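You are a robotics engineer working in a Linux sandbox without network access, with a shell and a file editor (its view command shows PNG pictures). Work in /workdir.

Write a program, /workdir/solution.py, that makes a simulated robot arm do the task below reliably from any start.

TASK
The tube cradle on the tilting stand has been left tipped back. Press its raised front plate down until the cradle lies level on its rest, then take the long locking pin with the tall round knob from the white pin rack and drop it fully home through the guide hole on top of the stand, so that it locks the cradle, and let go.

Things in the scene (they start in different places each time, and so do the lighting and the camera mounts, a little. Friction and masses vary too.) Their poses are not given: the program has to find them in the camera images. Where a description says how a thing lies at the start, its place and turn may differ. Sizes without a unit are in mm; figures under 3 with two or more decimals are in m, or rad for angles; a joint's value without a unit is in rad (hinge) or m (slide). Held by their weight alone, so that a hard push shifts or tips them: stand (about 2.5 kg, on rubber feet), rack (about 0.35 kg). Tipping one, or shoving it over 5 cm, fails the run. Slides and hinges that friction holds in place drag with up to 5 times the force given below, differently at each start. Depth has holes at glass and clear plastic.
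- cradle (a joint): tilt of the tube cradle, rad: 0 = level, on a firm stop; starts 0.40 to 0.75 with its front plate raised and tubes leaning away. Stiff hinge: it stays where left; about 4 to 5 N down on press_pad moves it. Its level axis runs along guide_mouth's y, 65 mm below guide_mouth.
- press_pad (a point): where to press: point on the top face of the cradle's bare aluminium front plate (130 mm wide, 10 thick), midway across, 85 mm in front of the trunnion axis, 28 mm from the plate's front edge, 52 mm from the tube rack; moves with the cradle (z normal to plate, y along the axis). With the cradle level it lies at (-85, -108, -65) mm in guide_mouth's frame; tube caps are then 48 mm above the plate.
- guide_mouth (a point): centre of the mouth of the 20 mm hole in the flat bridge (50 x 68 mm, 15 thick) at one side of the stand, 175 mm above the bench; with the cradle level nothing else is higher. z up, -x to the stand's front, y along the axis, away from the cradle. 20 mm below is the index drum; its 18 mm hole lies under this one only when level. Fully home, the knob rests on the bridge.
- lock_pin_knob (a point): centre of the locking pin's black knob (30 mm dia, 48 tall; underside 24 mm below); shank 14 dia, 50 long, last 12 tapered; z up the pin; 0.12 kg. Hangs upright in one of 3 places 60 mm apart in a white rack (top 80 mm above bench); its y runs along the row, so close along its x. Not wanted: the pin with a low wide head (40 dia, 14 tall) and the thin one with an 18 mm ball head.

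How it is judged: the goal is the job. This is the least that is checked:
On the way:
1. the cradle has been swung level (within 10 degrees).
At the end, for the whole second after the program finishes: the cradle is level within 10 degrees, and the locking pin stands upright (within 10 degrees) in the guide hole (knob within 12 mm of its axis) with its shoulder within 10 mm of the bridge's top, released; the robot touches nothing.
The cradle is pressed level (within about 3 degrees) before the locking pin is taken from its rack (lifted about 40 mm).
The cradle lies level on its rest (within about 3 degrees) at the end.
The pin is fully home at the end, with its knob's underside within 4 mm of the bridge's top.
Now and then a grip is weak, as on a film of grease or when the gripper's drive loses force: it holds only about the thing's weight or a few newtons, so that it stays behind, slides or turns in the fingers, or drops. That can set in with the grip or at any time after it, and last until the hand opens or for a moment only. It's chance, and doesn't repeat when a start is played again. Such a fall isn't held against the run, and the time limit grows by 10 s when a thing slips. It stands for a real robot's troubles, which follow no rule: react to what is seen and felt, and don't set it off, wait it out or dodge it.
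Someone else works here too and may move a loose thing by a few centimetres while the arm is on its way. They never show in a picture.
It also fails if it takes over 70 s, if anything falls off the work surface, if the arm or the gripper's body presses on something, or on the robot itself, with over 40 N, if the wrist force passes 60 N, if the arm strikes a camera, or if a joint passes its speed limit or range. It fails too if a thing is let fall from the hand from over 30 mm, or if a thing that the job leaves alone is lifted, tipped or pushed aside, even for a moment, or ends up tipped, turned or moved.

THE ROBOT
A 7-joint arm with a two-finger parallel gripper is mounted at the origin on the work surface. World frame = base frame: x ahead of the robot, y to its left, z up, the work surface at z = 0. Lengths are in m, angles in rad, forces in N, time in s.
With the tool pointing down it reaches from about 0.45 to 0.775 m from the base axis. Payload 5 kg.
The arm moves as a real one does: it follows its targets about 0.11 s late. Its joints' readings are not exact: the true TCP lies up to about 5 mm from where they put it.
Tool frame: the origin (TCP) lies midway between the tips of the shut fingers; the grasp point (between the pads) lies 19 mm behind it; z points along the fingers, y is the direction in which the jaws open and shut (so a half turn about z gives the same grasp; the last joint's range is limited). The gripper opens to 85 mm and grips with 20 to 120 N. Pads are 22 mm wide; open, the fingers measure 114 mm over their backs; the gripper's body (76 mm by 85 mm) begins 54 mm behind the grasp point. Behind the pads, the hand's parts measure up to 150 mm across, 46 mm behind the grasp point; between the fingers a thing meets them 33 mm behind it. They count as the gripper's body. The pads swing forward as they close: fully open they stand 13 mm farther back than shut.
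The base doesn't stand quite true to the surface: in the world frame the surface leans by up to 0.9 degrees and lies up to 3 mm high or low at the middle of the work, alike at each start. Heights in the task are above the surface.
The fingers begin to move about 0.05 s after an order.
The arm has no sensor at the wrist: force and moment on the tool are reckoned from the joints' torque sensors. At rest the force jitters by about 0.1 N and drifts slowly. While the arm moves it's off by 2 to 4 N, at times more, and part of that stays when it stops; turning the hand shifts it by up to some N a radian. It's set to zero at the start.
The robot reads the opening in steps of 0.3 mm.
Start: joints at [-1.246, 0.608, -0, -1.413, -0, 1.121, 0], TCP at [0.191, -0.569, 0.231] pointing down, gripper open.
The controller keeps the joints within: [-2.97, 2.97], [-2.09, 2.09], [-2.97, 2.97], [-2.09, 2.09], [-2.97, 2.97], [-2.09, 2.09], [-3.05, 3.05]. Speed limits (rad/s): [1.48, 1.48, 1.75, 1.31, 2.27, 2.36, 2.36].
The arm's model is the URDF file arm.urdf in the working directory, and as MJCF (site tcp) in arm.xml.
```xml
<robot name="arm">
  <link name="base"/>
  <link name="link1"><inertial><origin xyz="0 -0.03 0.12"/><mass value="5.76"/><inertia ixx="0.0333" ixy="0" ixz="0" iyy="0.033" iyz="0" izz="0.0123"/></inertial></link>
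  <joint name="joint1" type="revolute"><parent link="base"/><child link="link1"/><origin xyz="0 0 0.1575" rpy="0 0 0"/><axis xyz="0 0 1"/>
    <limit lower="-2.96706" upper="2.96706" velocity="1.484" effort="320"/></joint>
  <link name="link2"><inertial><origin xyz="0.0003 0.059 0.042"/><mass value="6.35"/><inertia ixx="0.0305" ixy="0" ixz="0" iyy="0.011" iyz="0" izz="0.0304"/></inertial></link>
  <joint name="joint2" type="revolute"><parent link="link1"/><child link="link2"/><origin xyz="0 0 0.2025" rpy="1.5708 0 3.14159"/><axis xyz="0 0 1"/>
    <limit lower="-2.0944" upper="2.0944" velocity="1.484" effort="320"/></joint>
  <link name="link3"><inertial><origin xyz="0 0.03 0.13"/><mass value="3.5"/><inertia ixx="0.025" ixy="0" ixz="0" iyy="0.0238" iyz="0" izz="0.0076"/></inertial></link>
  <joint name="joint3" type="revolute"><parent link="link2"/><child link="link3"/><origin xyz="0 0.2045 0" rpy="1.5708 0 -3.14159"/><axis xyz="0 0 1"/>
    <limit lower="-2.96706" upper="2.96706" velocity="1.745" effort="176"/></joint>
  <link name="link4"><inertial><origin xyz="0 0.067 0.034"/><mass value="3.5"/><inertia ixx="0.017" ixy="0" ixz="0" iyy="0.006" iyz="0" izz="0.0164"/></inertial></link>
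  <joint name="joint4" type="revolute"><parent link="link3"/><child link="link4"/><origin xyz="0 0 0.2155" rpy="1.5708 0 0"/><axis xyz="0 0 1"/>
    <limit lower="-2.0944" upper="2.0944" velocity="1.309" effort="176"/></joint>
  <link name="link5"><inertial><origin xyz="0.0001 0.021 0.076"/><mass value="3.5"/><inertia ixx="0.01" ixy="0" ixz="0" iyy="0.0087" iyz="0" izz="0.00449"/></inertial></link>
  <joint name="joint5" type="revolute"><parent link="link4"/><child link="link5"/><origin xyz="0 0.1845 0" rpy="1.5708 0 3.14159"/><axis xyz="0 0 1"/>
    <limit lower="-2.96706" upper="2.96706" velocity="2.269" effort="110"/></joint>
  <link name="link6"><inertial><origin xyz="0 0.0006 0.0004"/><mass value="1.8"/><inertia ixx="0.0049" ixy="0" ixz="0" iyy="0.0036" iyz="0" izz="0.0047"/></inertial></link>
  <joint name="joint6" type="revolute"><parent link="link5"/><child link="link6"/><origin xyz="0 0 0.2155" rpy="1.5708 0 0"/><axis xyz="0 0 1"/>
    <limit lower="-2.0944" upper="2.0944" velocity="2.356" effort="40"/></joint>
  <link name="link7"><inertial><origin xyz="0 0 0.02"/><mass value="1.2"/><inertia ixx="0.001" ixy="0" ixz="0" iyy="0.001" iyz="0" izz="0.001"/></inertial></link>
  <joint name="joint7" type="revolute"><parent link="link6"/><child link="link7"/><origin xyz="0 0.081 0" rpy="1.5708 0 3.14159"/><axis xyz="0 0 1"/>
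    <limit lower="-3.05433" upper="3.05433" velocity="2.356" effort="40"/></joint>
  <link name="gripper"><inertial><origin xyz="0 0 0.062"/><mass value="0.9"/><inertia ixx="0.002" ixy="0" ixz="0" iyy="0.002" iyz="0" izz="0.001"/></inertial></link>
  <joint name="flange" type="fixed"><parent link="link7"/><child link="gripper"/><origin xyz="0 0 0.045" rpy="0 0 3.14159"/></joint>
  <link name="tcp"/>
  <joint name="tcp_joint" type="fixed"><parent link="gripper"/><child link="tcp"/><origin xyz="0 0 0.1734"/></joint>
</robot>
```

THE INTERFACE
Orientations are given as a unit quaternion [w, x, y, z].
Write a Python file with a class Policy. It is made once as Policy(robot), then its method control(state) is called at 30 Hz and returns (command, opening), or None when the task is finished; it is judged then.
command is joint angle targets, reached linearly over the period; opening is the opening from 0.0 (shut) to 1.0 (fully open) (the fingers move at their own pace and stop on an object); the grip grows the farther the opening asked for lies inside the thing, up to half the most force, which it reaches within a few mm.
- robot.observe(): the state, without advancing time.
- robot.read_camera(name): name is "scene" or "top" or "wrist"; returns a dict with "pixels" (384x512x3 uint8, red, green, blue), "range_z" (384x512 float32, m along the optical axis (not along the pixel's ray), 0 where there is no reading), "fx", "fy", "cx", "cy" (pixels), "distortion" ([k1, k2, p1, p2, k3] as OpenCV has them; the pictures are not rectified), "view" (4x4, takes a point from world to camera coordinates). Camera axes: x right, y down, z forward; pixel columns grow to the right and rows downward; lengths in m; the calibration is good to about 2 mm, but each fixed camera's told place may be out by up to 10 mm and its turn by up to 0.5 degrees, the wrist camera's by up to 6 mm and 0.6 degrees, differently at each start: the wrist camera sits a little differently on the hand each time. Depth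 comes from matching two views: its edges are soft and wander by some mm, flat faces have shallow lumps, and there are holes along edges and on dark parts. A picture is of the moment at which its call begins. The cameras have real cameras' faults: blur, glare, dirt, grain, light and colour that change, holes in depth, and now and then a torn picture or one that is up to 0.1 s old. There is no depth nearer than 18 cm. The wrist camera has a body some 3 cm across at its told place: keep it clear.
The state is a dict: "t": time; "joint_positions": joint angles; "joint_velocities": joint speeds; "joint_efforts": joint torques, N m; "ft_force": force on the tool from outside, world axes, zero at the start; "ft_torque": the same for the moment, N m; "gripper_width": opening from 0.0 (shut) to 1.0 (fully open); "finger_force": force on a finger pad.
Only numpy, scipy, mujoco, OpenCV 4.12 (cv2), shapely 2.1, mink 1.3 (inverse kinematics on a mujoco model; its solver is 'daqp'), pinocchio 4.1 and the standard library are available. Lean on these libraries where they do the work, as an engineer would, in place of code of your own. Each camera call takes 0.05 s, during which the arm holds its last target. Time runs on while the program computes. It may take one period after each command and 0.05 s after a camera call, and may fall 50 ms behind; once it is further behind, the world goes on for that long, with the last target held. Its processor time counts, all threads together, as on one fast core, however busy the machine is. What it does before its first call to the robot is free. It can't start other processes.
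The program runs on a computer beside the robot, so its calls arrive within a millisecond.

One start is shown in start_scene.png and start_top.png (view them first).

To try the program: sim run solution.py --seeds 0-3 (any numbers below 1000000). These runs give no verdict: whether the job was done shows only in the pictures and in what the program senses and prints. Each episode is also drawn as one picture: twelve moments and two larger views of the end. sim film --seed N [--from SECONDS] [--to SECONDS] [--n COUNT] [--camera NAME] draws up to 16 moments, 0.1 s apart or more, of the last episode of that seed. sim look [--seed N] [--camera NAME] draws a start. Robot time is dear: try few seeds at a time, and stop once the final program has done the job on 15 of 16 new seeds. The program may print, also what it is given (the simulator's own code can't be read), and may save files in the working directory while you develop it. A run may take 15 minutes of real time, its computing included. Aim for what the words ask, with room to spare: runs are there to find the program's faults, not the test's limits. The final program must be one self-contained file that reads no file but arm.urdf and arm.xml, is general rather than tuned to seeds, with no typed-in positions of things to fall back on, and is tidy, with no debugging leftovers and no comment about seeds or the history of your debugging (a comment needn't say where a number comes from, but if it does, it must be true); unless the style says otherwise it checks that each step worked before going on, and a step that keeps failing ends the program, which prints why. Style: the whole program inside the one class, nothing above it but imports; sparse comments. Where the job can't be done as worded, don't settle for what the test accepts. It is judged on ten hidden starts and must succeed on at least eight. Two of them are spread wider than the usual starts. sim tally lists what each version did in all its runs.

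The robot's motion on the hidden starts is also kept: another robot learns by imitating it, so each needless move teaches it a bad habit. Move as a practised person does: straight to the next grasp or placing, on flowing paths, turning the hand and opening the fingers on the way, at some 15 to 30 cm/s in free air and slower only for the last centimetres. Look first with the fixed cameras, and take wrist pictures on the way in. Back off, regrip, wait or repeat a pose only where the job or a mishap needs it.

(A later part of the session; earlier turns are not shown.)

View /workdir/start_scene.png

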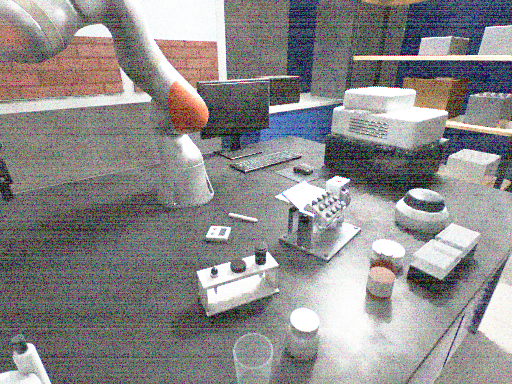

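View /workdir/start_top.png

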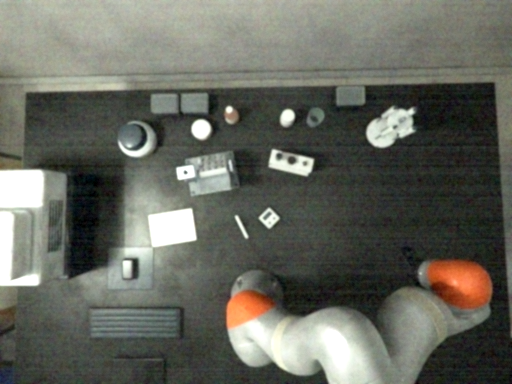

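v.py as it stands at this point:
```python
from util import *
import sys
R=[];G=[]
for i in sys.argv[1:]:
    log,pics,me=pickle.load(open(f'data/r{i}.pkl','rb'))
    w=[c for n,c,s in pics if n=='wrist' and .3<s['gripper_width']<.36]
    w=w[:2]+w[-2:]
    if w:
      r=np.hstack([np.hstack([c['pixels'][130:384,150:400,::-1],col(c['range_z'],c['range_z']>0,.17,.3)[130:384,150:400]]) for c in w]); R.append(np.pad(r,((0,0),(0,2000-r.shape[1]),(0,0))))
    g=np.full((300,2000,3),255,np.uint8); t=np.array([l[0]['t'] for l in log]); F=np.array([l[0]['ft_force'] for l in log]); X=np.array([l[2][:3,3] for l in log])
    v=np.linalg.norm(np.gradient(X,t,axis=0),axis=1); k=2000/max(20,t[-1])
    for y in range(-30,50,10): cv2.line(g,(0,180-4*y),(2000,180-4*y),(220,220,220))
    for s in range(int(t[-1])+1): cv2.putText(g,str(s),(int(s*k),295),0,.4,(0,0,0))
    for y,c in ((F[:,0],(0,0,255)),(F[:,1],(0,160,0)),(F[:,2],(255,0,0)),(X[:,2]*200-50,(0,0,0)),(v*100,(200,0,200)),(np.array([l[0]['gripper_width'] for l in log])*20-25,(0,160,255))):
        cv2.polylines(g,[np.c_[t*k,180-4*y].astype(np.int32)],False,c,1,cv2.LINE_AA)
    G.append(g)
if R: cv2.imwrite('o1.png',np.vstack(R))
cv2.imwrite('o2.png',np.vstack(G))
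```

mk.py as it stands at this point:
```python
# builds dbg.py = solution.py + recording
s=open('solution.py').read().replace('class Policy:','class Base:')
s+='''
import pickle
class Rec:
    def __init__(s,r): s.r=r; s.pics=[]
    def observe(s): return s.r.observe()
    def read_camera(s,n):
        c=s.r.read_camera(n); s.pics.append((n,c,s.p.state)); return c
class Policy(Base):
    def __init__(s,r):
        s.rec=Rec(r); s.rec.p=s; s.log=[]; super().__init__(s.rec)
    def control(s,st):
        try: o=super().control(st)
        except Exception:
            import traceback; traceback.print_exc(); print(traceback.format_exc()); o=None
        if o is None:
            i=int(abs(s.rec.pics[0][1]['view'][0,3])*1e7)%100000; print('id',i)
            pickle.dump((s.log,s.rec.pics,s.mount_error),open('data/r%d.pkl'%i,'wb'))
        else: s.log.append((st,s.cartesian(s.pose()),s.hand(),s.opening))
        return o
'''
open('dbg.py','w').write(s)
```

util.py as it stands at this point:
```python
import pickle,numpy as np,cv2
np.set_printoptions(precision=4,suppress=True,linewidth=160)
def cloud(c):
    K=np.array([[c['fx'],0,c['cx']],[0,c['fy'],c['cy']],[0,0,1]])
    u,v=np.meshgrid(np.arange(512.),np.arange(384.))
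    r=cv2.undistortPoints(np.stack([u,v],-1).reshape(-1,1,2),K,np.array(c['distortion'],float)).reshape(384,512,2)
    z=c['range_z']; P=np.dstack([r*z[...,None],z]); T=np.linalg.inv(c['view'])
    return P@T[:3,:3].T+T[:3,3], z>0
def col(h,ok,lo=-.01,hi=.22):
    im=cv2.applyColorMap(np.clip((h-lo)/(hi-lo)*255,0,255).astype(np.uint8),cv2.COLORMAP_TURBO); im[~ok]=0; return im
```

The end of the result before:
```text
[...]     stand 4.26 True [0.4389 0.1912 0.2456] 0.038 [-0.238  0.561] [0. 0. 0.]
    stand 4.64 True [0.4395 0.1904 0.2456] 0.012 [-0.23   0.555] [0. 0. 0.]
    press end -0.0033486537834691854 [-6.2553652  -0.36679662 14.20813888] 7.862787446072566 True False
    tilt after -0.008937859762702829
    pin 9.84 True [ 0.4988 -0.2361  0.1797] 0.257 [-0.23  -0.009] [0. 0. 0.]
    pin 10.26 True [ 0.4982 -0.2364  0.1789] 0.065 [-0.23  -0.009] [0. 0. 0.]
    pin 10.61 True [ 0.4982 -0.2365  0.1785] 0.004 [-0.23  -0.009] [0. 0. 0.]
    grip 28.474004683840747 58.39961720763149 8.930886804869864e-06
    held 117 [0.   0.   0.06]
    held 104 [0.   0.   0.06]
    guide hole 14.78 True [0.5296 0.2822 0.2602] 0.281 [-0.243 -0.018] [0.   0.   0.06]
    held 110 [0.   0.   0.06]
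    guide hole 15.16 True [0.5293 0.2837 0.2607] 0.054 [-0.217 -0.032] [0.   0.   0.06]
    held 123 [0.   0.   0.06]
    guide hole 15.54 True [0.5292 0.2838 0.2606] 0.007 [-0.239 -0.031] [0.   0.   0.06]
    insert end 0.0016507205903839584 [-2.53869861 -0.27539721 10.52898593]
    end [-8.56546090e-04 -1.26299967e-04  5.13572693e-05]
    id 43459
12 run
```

```bash
cd /workdir; sim film --seed 7 --from 9.4 --to 11.0 --n 16 --camera scene; python v.py 44346 7110 56513 83777; ls -t pics | head -3
```

View /workdir/o2.png

```text
picture: /workdir/pics/part_1_7.png
part_1_7.png
film_28_15.png
film_28_14.png
```

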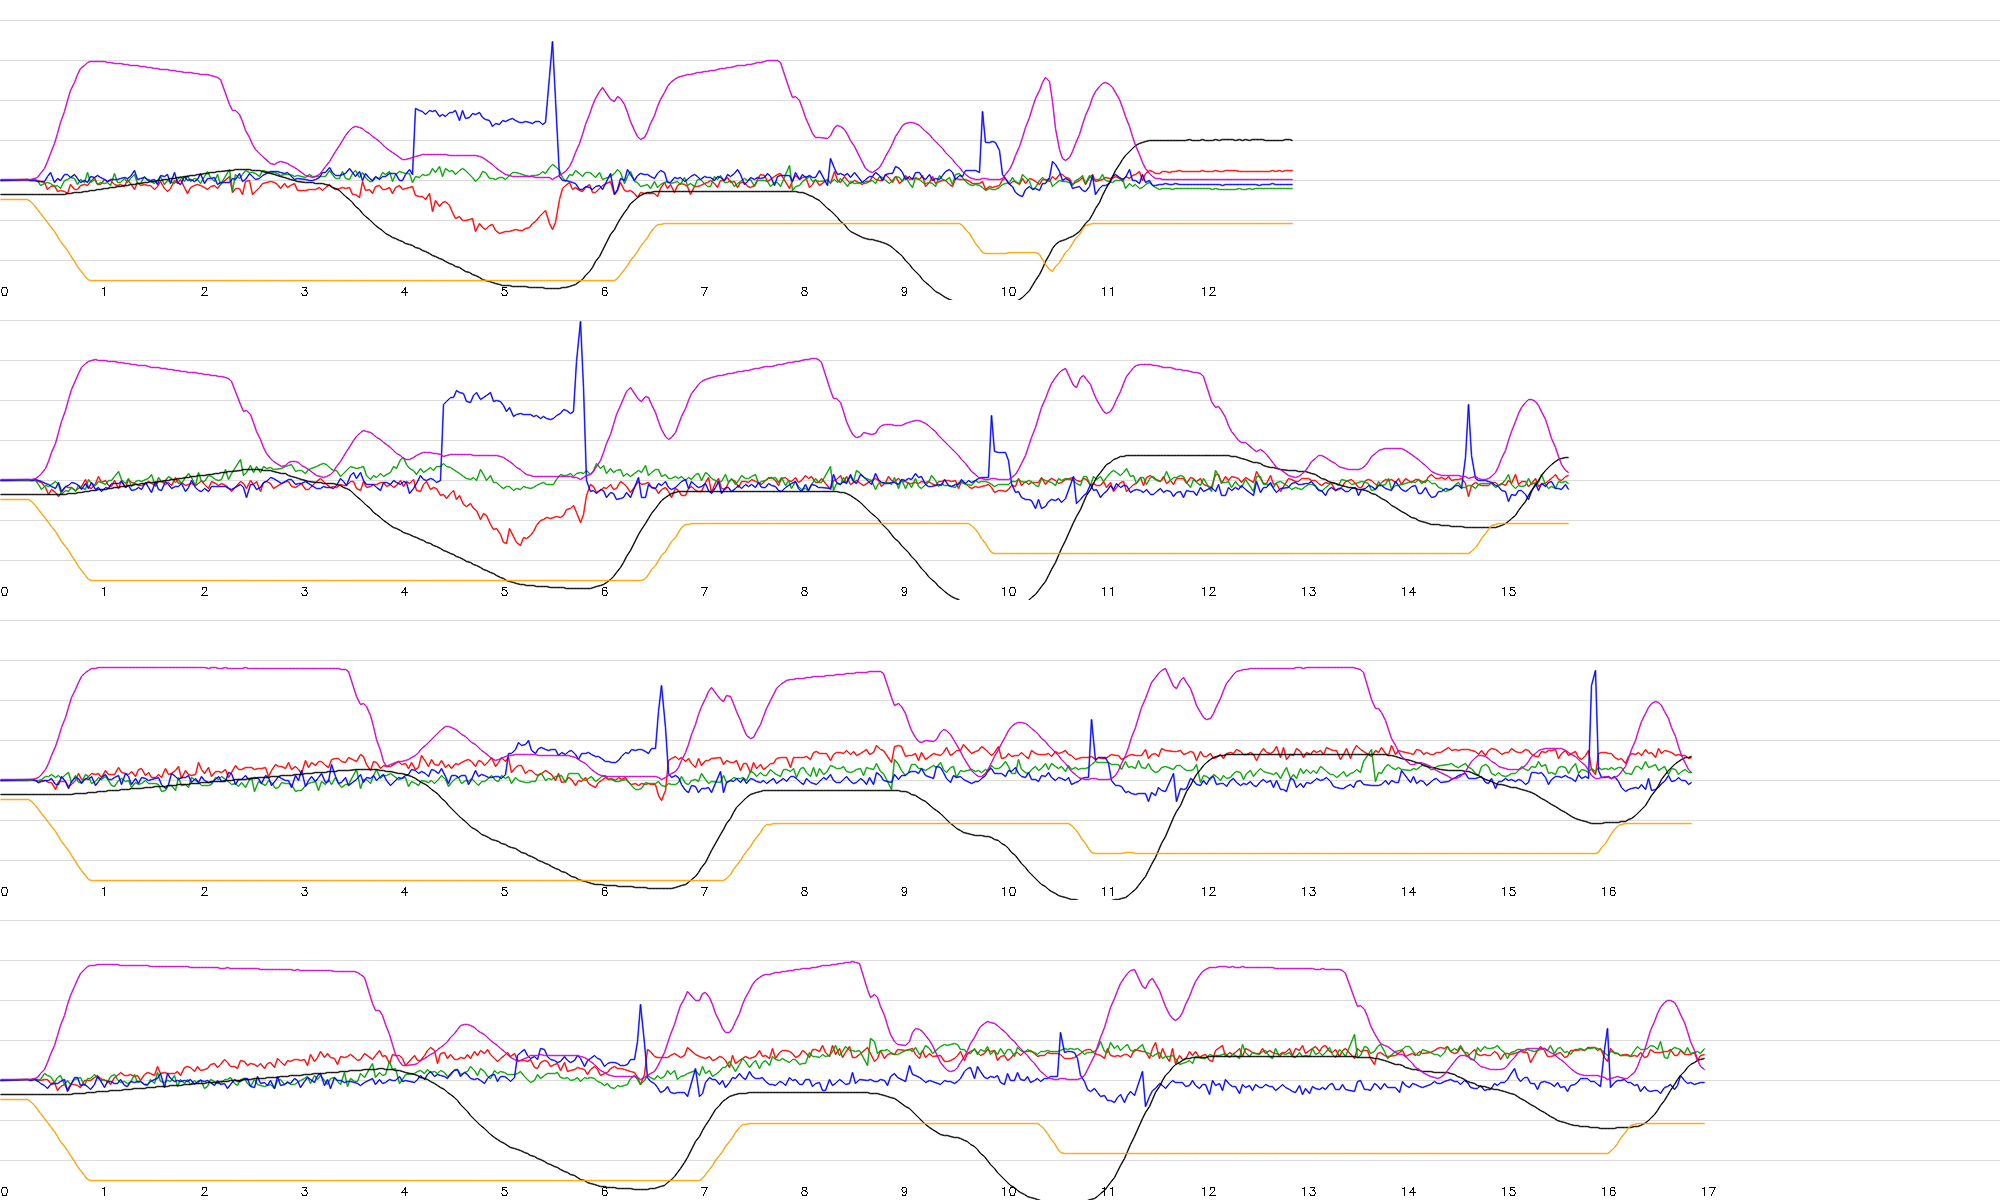

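```bash
cd /workdir; cat >> mk.py <<'E'
s+='''
Plain=Policy
class Policy(Plain):
    t0=None
    def control(s,st):
        o=super().control(st)
        if s.holding and s.t0 is None:
            s.t0=st['t']+DROP(int(abs(s.rec.pics[0][1]['view'][0,3])*1e7)%100000); print('drop at',s.t0)
        if o is not None and s.t0 and s.t0<st['t']<s.t0+HOLD: return o[0],0.40
        return o
'''
import sys
s+='\nDROP=lambda i:%s\nHOLD=%s\n'%(sys.argv[1] if len(sys.argv)>1 else '0.4+(i%100)/100*2.0', sys.argv[2] if len(sys.argv)>2 else .25)
open('drop.py','w').write(s)
E
python mk.py; sim run drop.py --seeds 4-11 | grep -E "seed|drop|At|id "
```

```text
seed 4: ran (16.04 s, 0.09 s of it while the program computed)
    drop at 11.6683
    At 12.1 s: the pin slipped out of the fingers.
    id 56513
seed 5: ran (15.63 s, 0.1 s of it while the program computed)
    drop at 11.21
    At 11.7 s: the pin slipped out of the fingers.
    id 38958
seed 6: ran (16.47 s, 0.12 s of it while the program computed)
    drop at 12.1083
    At 12.5 s: the pin slipped out of the fingers.
    id 56245
seed 7: ran (15.73 s, 0.07 s of it while the program computed)
    drop at 11.3533
    At 11.8 s: the pin slipped out of the fingers.
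    id 44346
seed 8: ran (17.05 s, 0.1 s of it while the program computed)
    drop at 12.656699999999999
    At 13.1 s: the pin slipped out of the fingers.
    id 83777
seed 9: ran (14.93 s, 0.08 s of it while the program computed)
    drop at 10.566699999999999
    At 11.0 s: the pin slipped out of the fingers.
    id 7110
seed 10: ran (17.73 s, 0.08 s of it while the program computed)
    drop at 13.3533
    At 13.8 s: the pin slipped out of the fingers.
    id 82271
seed 11: ran (16.74 s, 0.09 s of it while the program computed)
    drop at 12.3683
    At 12.8 s: the pin slipped out of the fingers.
    id 78938
seed 4 drawn, picture: /workdir/pics/film_36_4.png
seed 5 drawn, picture: /workdir/pics/film_36_5.png
seed 6 drawn, picture: /workdir/pics/film_36_6.png
seed 7 drawn, picture: /workdir/pics/film_36_7.png
seed 8 drawn, picture: /workdir/pics/film_36_8.png
seed 9 drawn, picture: /workdir/pics/film_36_9.png
seed 10 drawn, picture: /workdir/pics/film_36_10.png
seed 11 drawn, picture: /workdir/pics/film_36_11.png
```

```bash
cd /workdir; mkdir -p drops; for i in 56513 38958 56245 44346 83777 7110 82271 78938; do cp data/r$i.pkl drops/; done; cat > v3.py <<'E'
from util import *
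import sys
R=[]
for i in sys.argv[1:]:
    log,pics,me=pickle.load(open(f'drops/r{i}.pkl','rb'))
    t,s,w=[c for n,c,_ in pics[-3:]]
    P,ok=cloud(w)
    R.append(cv2.resize(np.hstack([cv2.resize(t['pixels'][70:262,128:384,::-1],None,fx=2,fy=2),s['pixels'][...,::-1],w['pixels'][...,::-1],col(P[...,2],ok,-.01,.15)]),None,fx=.98,fy=.98))
cv2.imwrite('o1.png',np.vstack(R[:4]));cv2.imwrite('o2.png',np.vstack(R[4:]))
E
python v3.py 56513 38958 56245 44346 83777 7110 82271 78938
```

View /workdir/o1.png

View /workdir/o2.png

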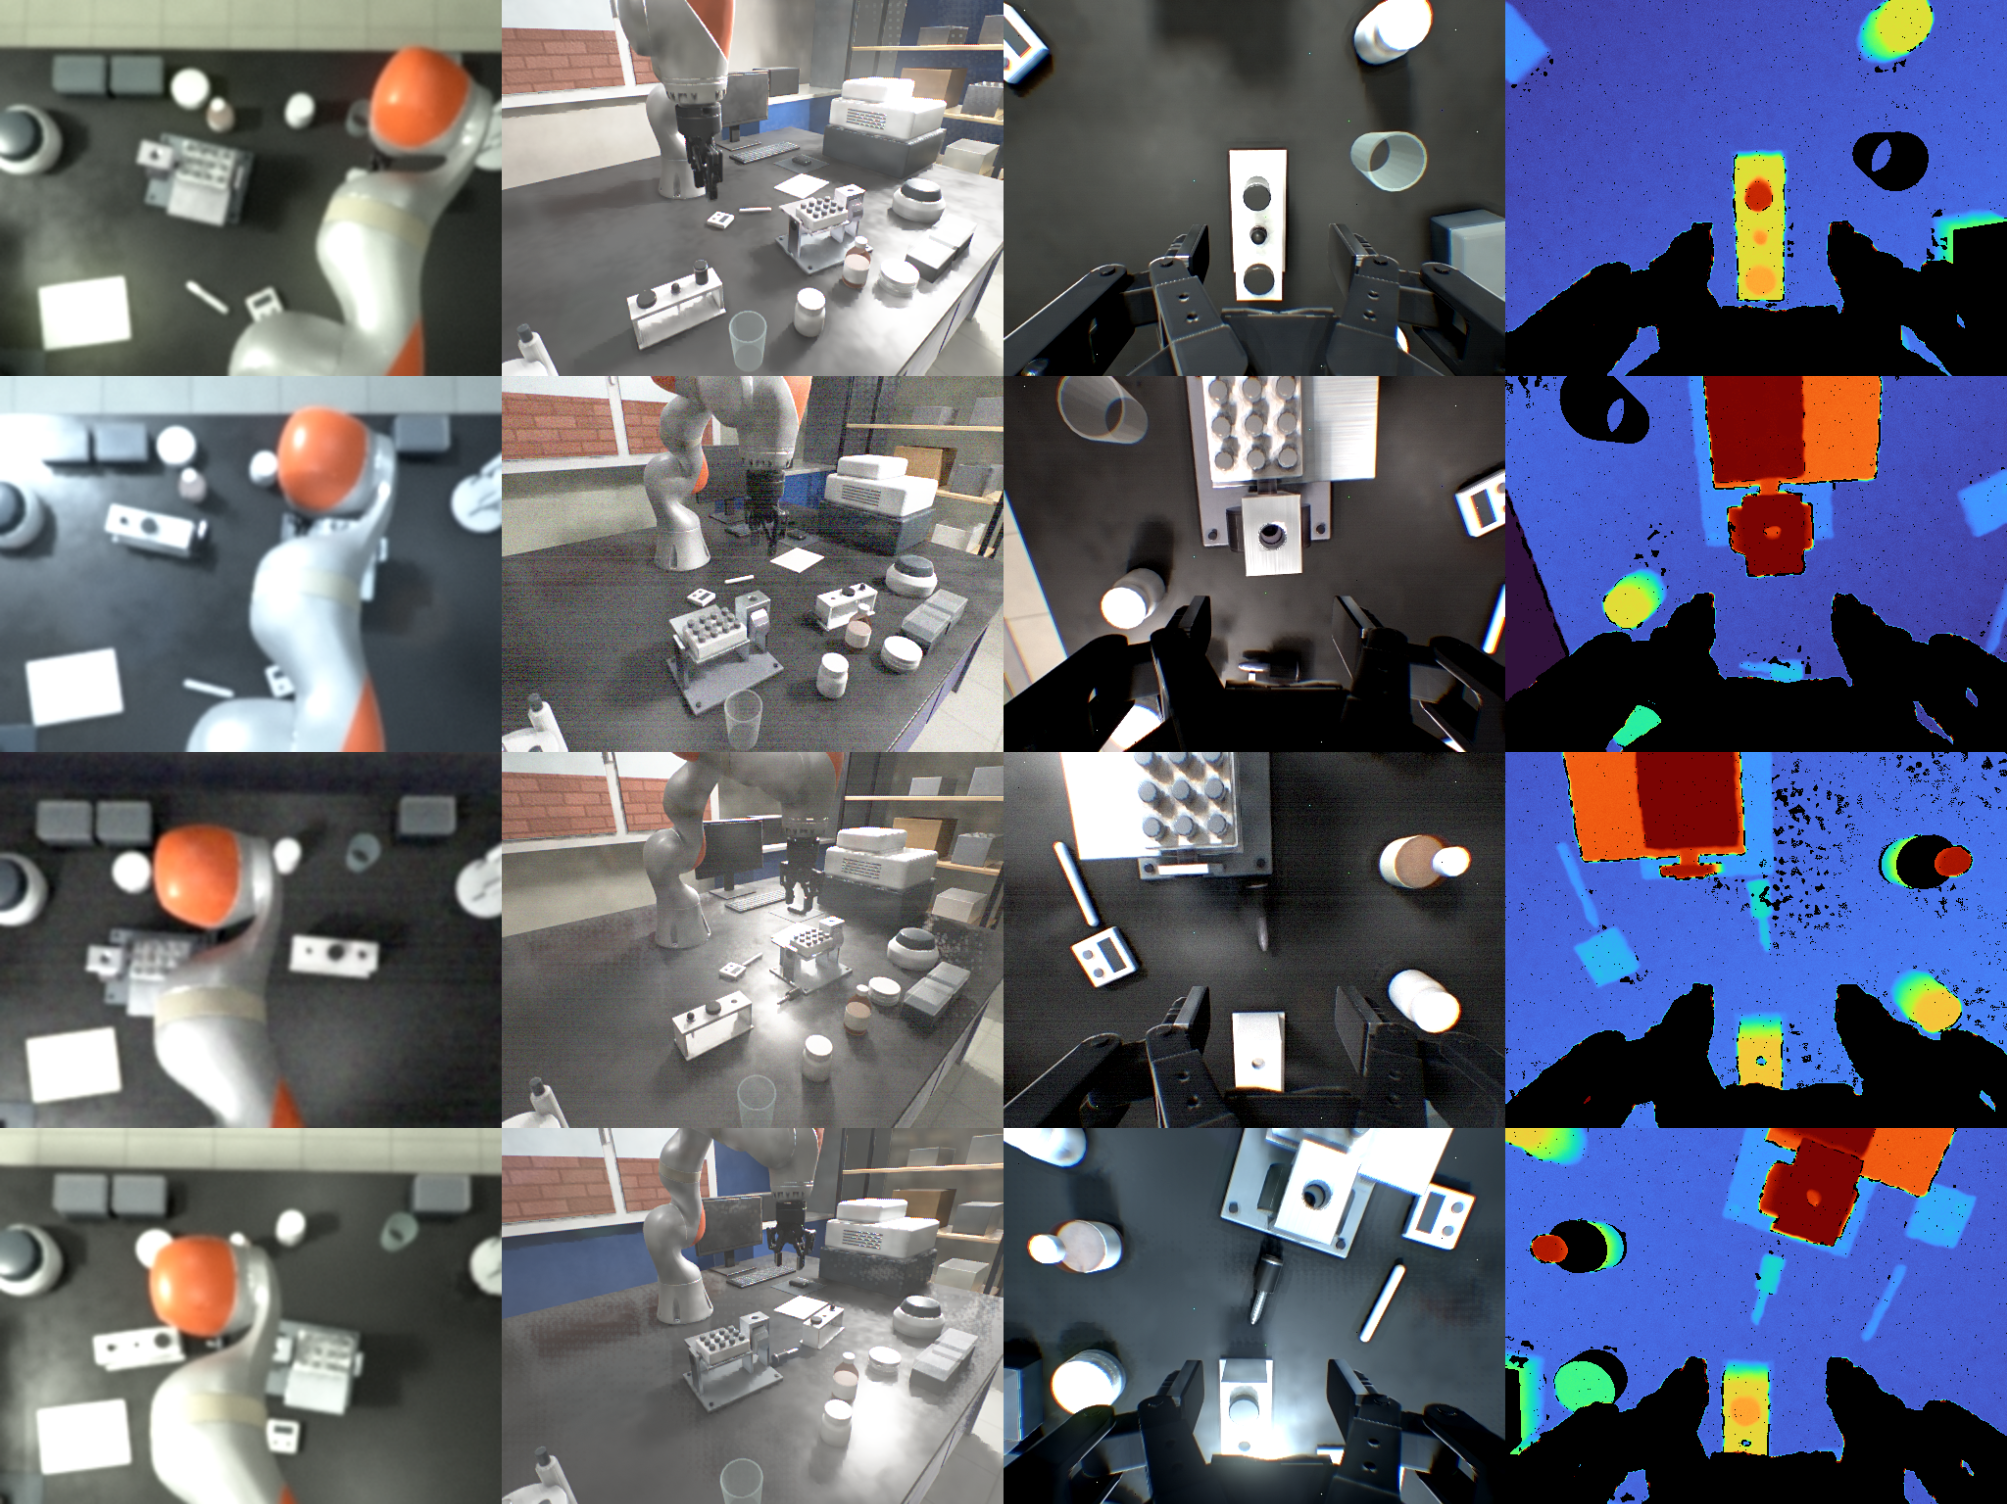

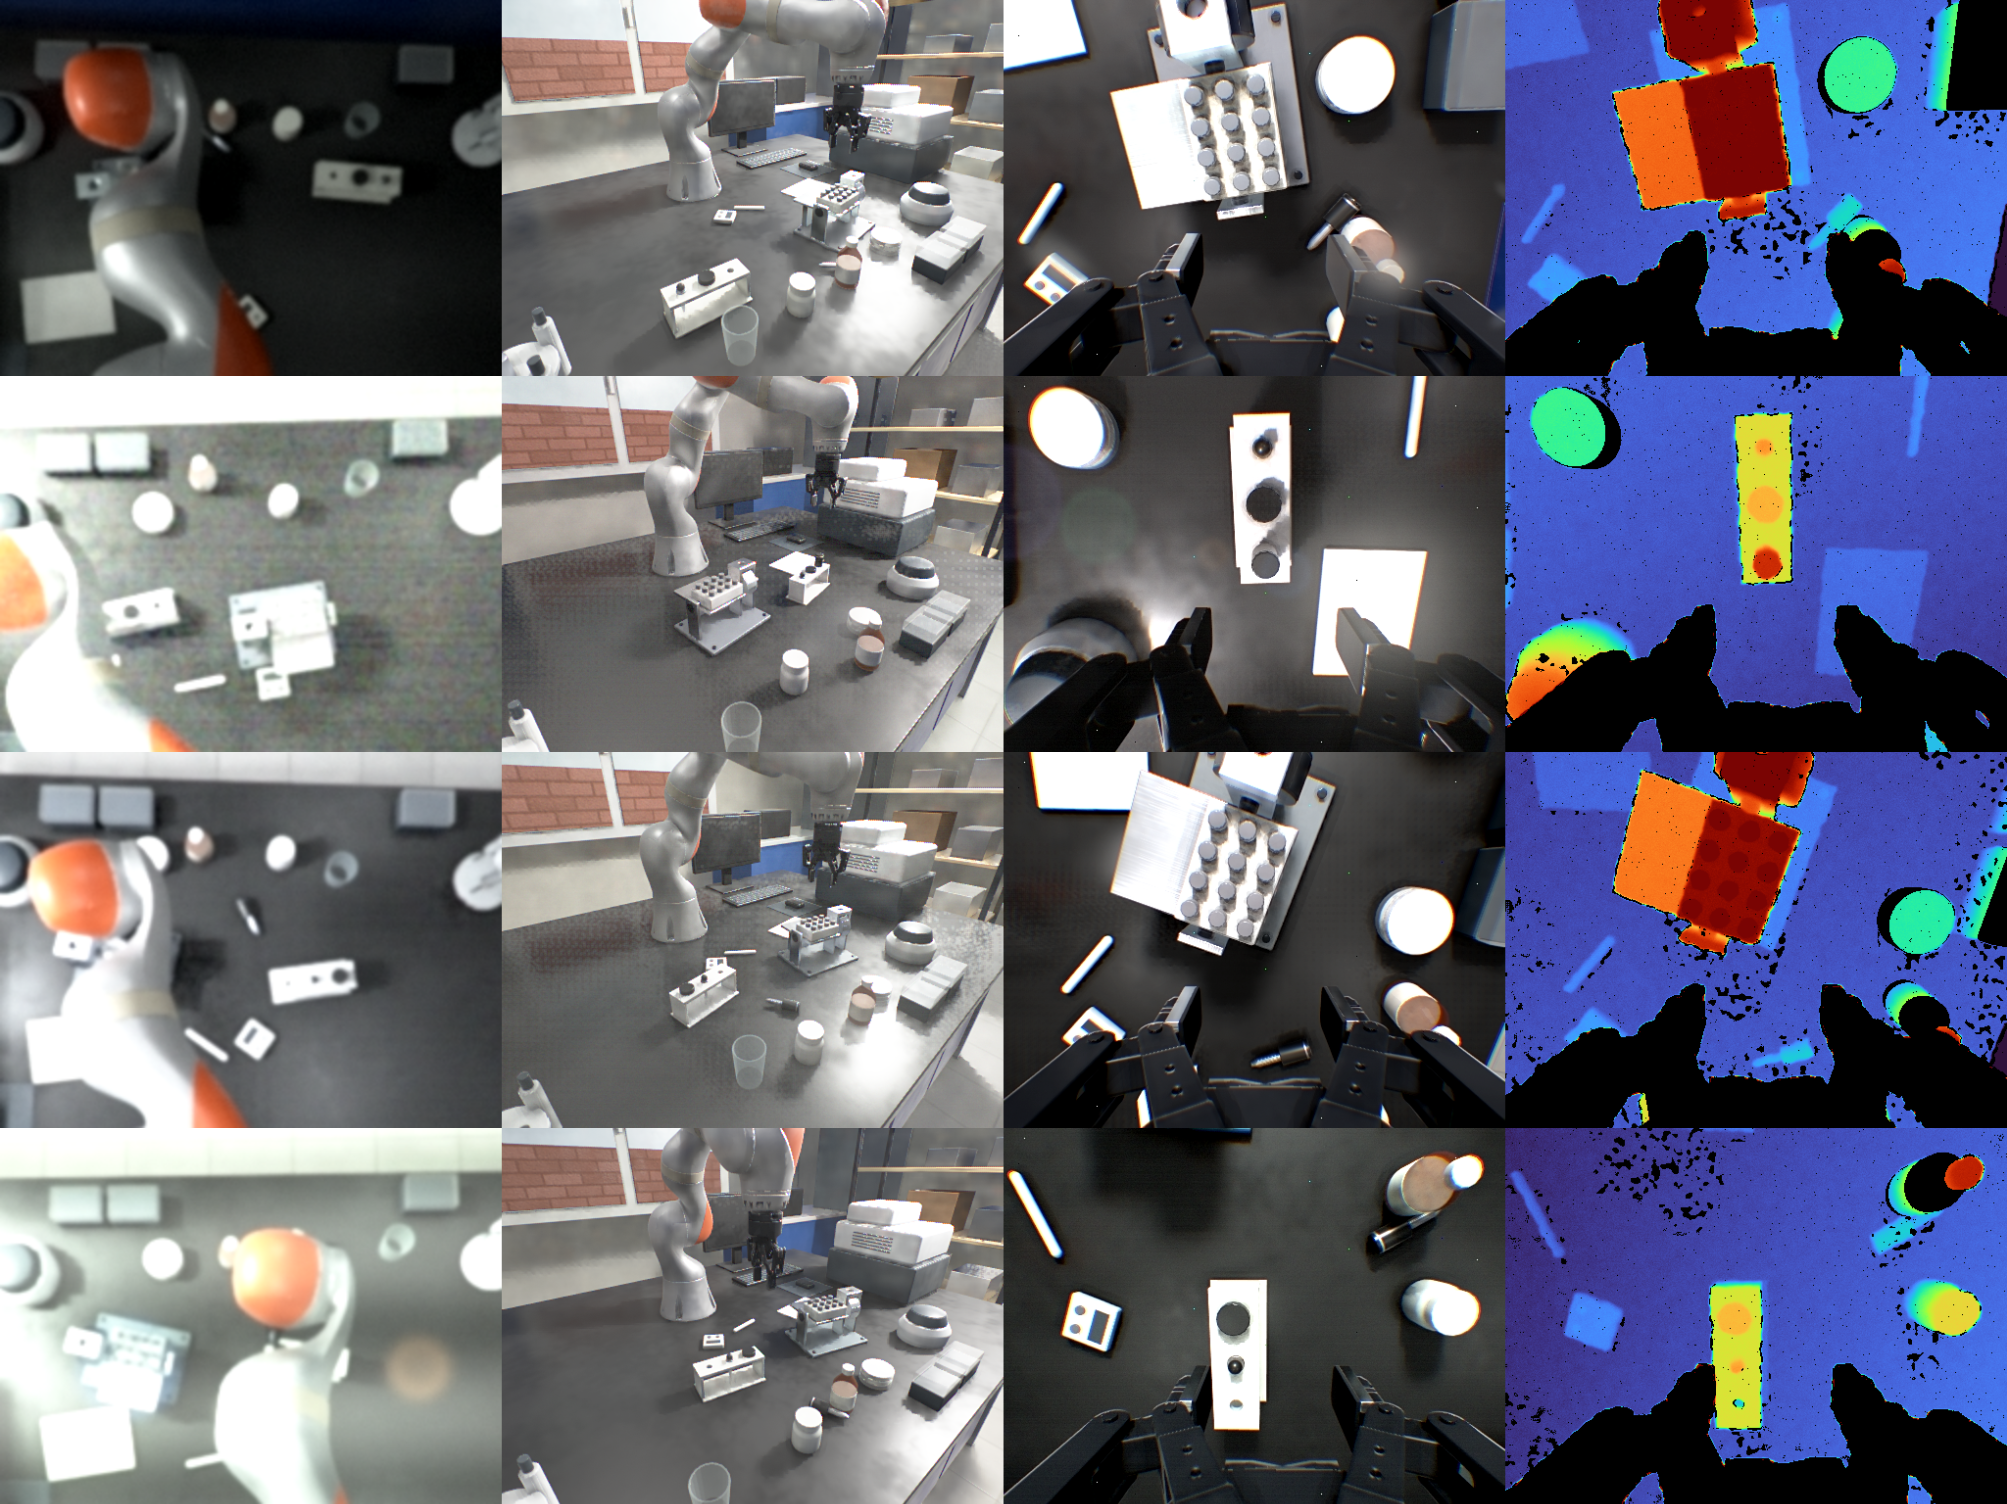

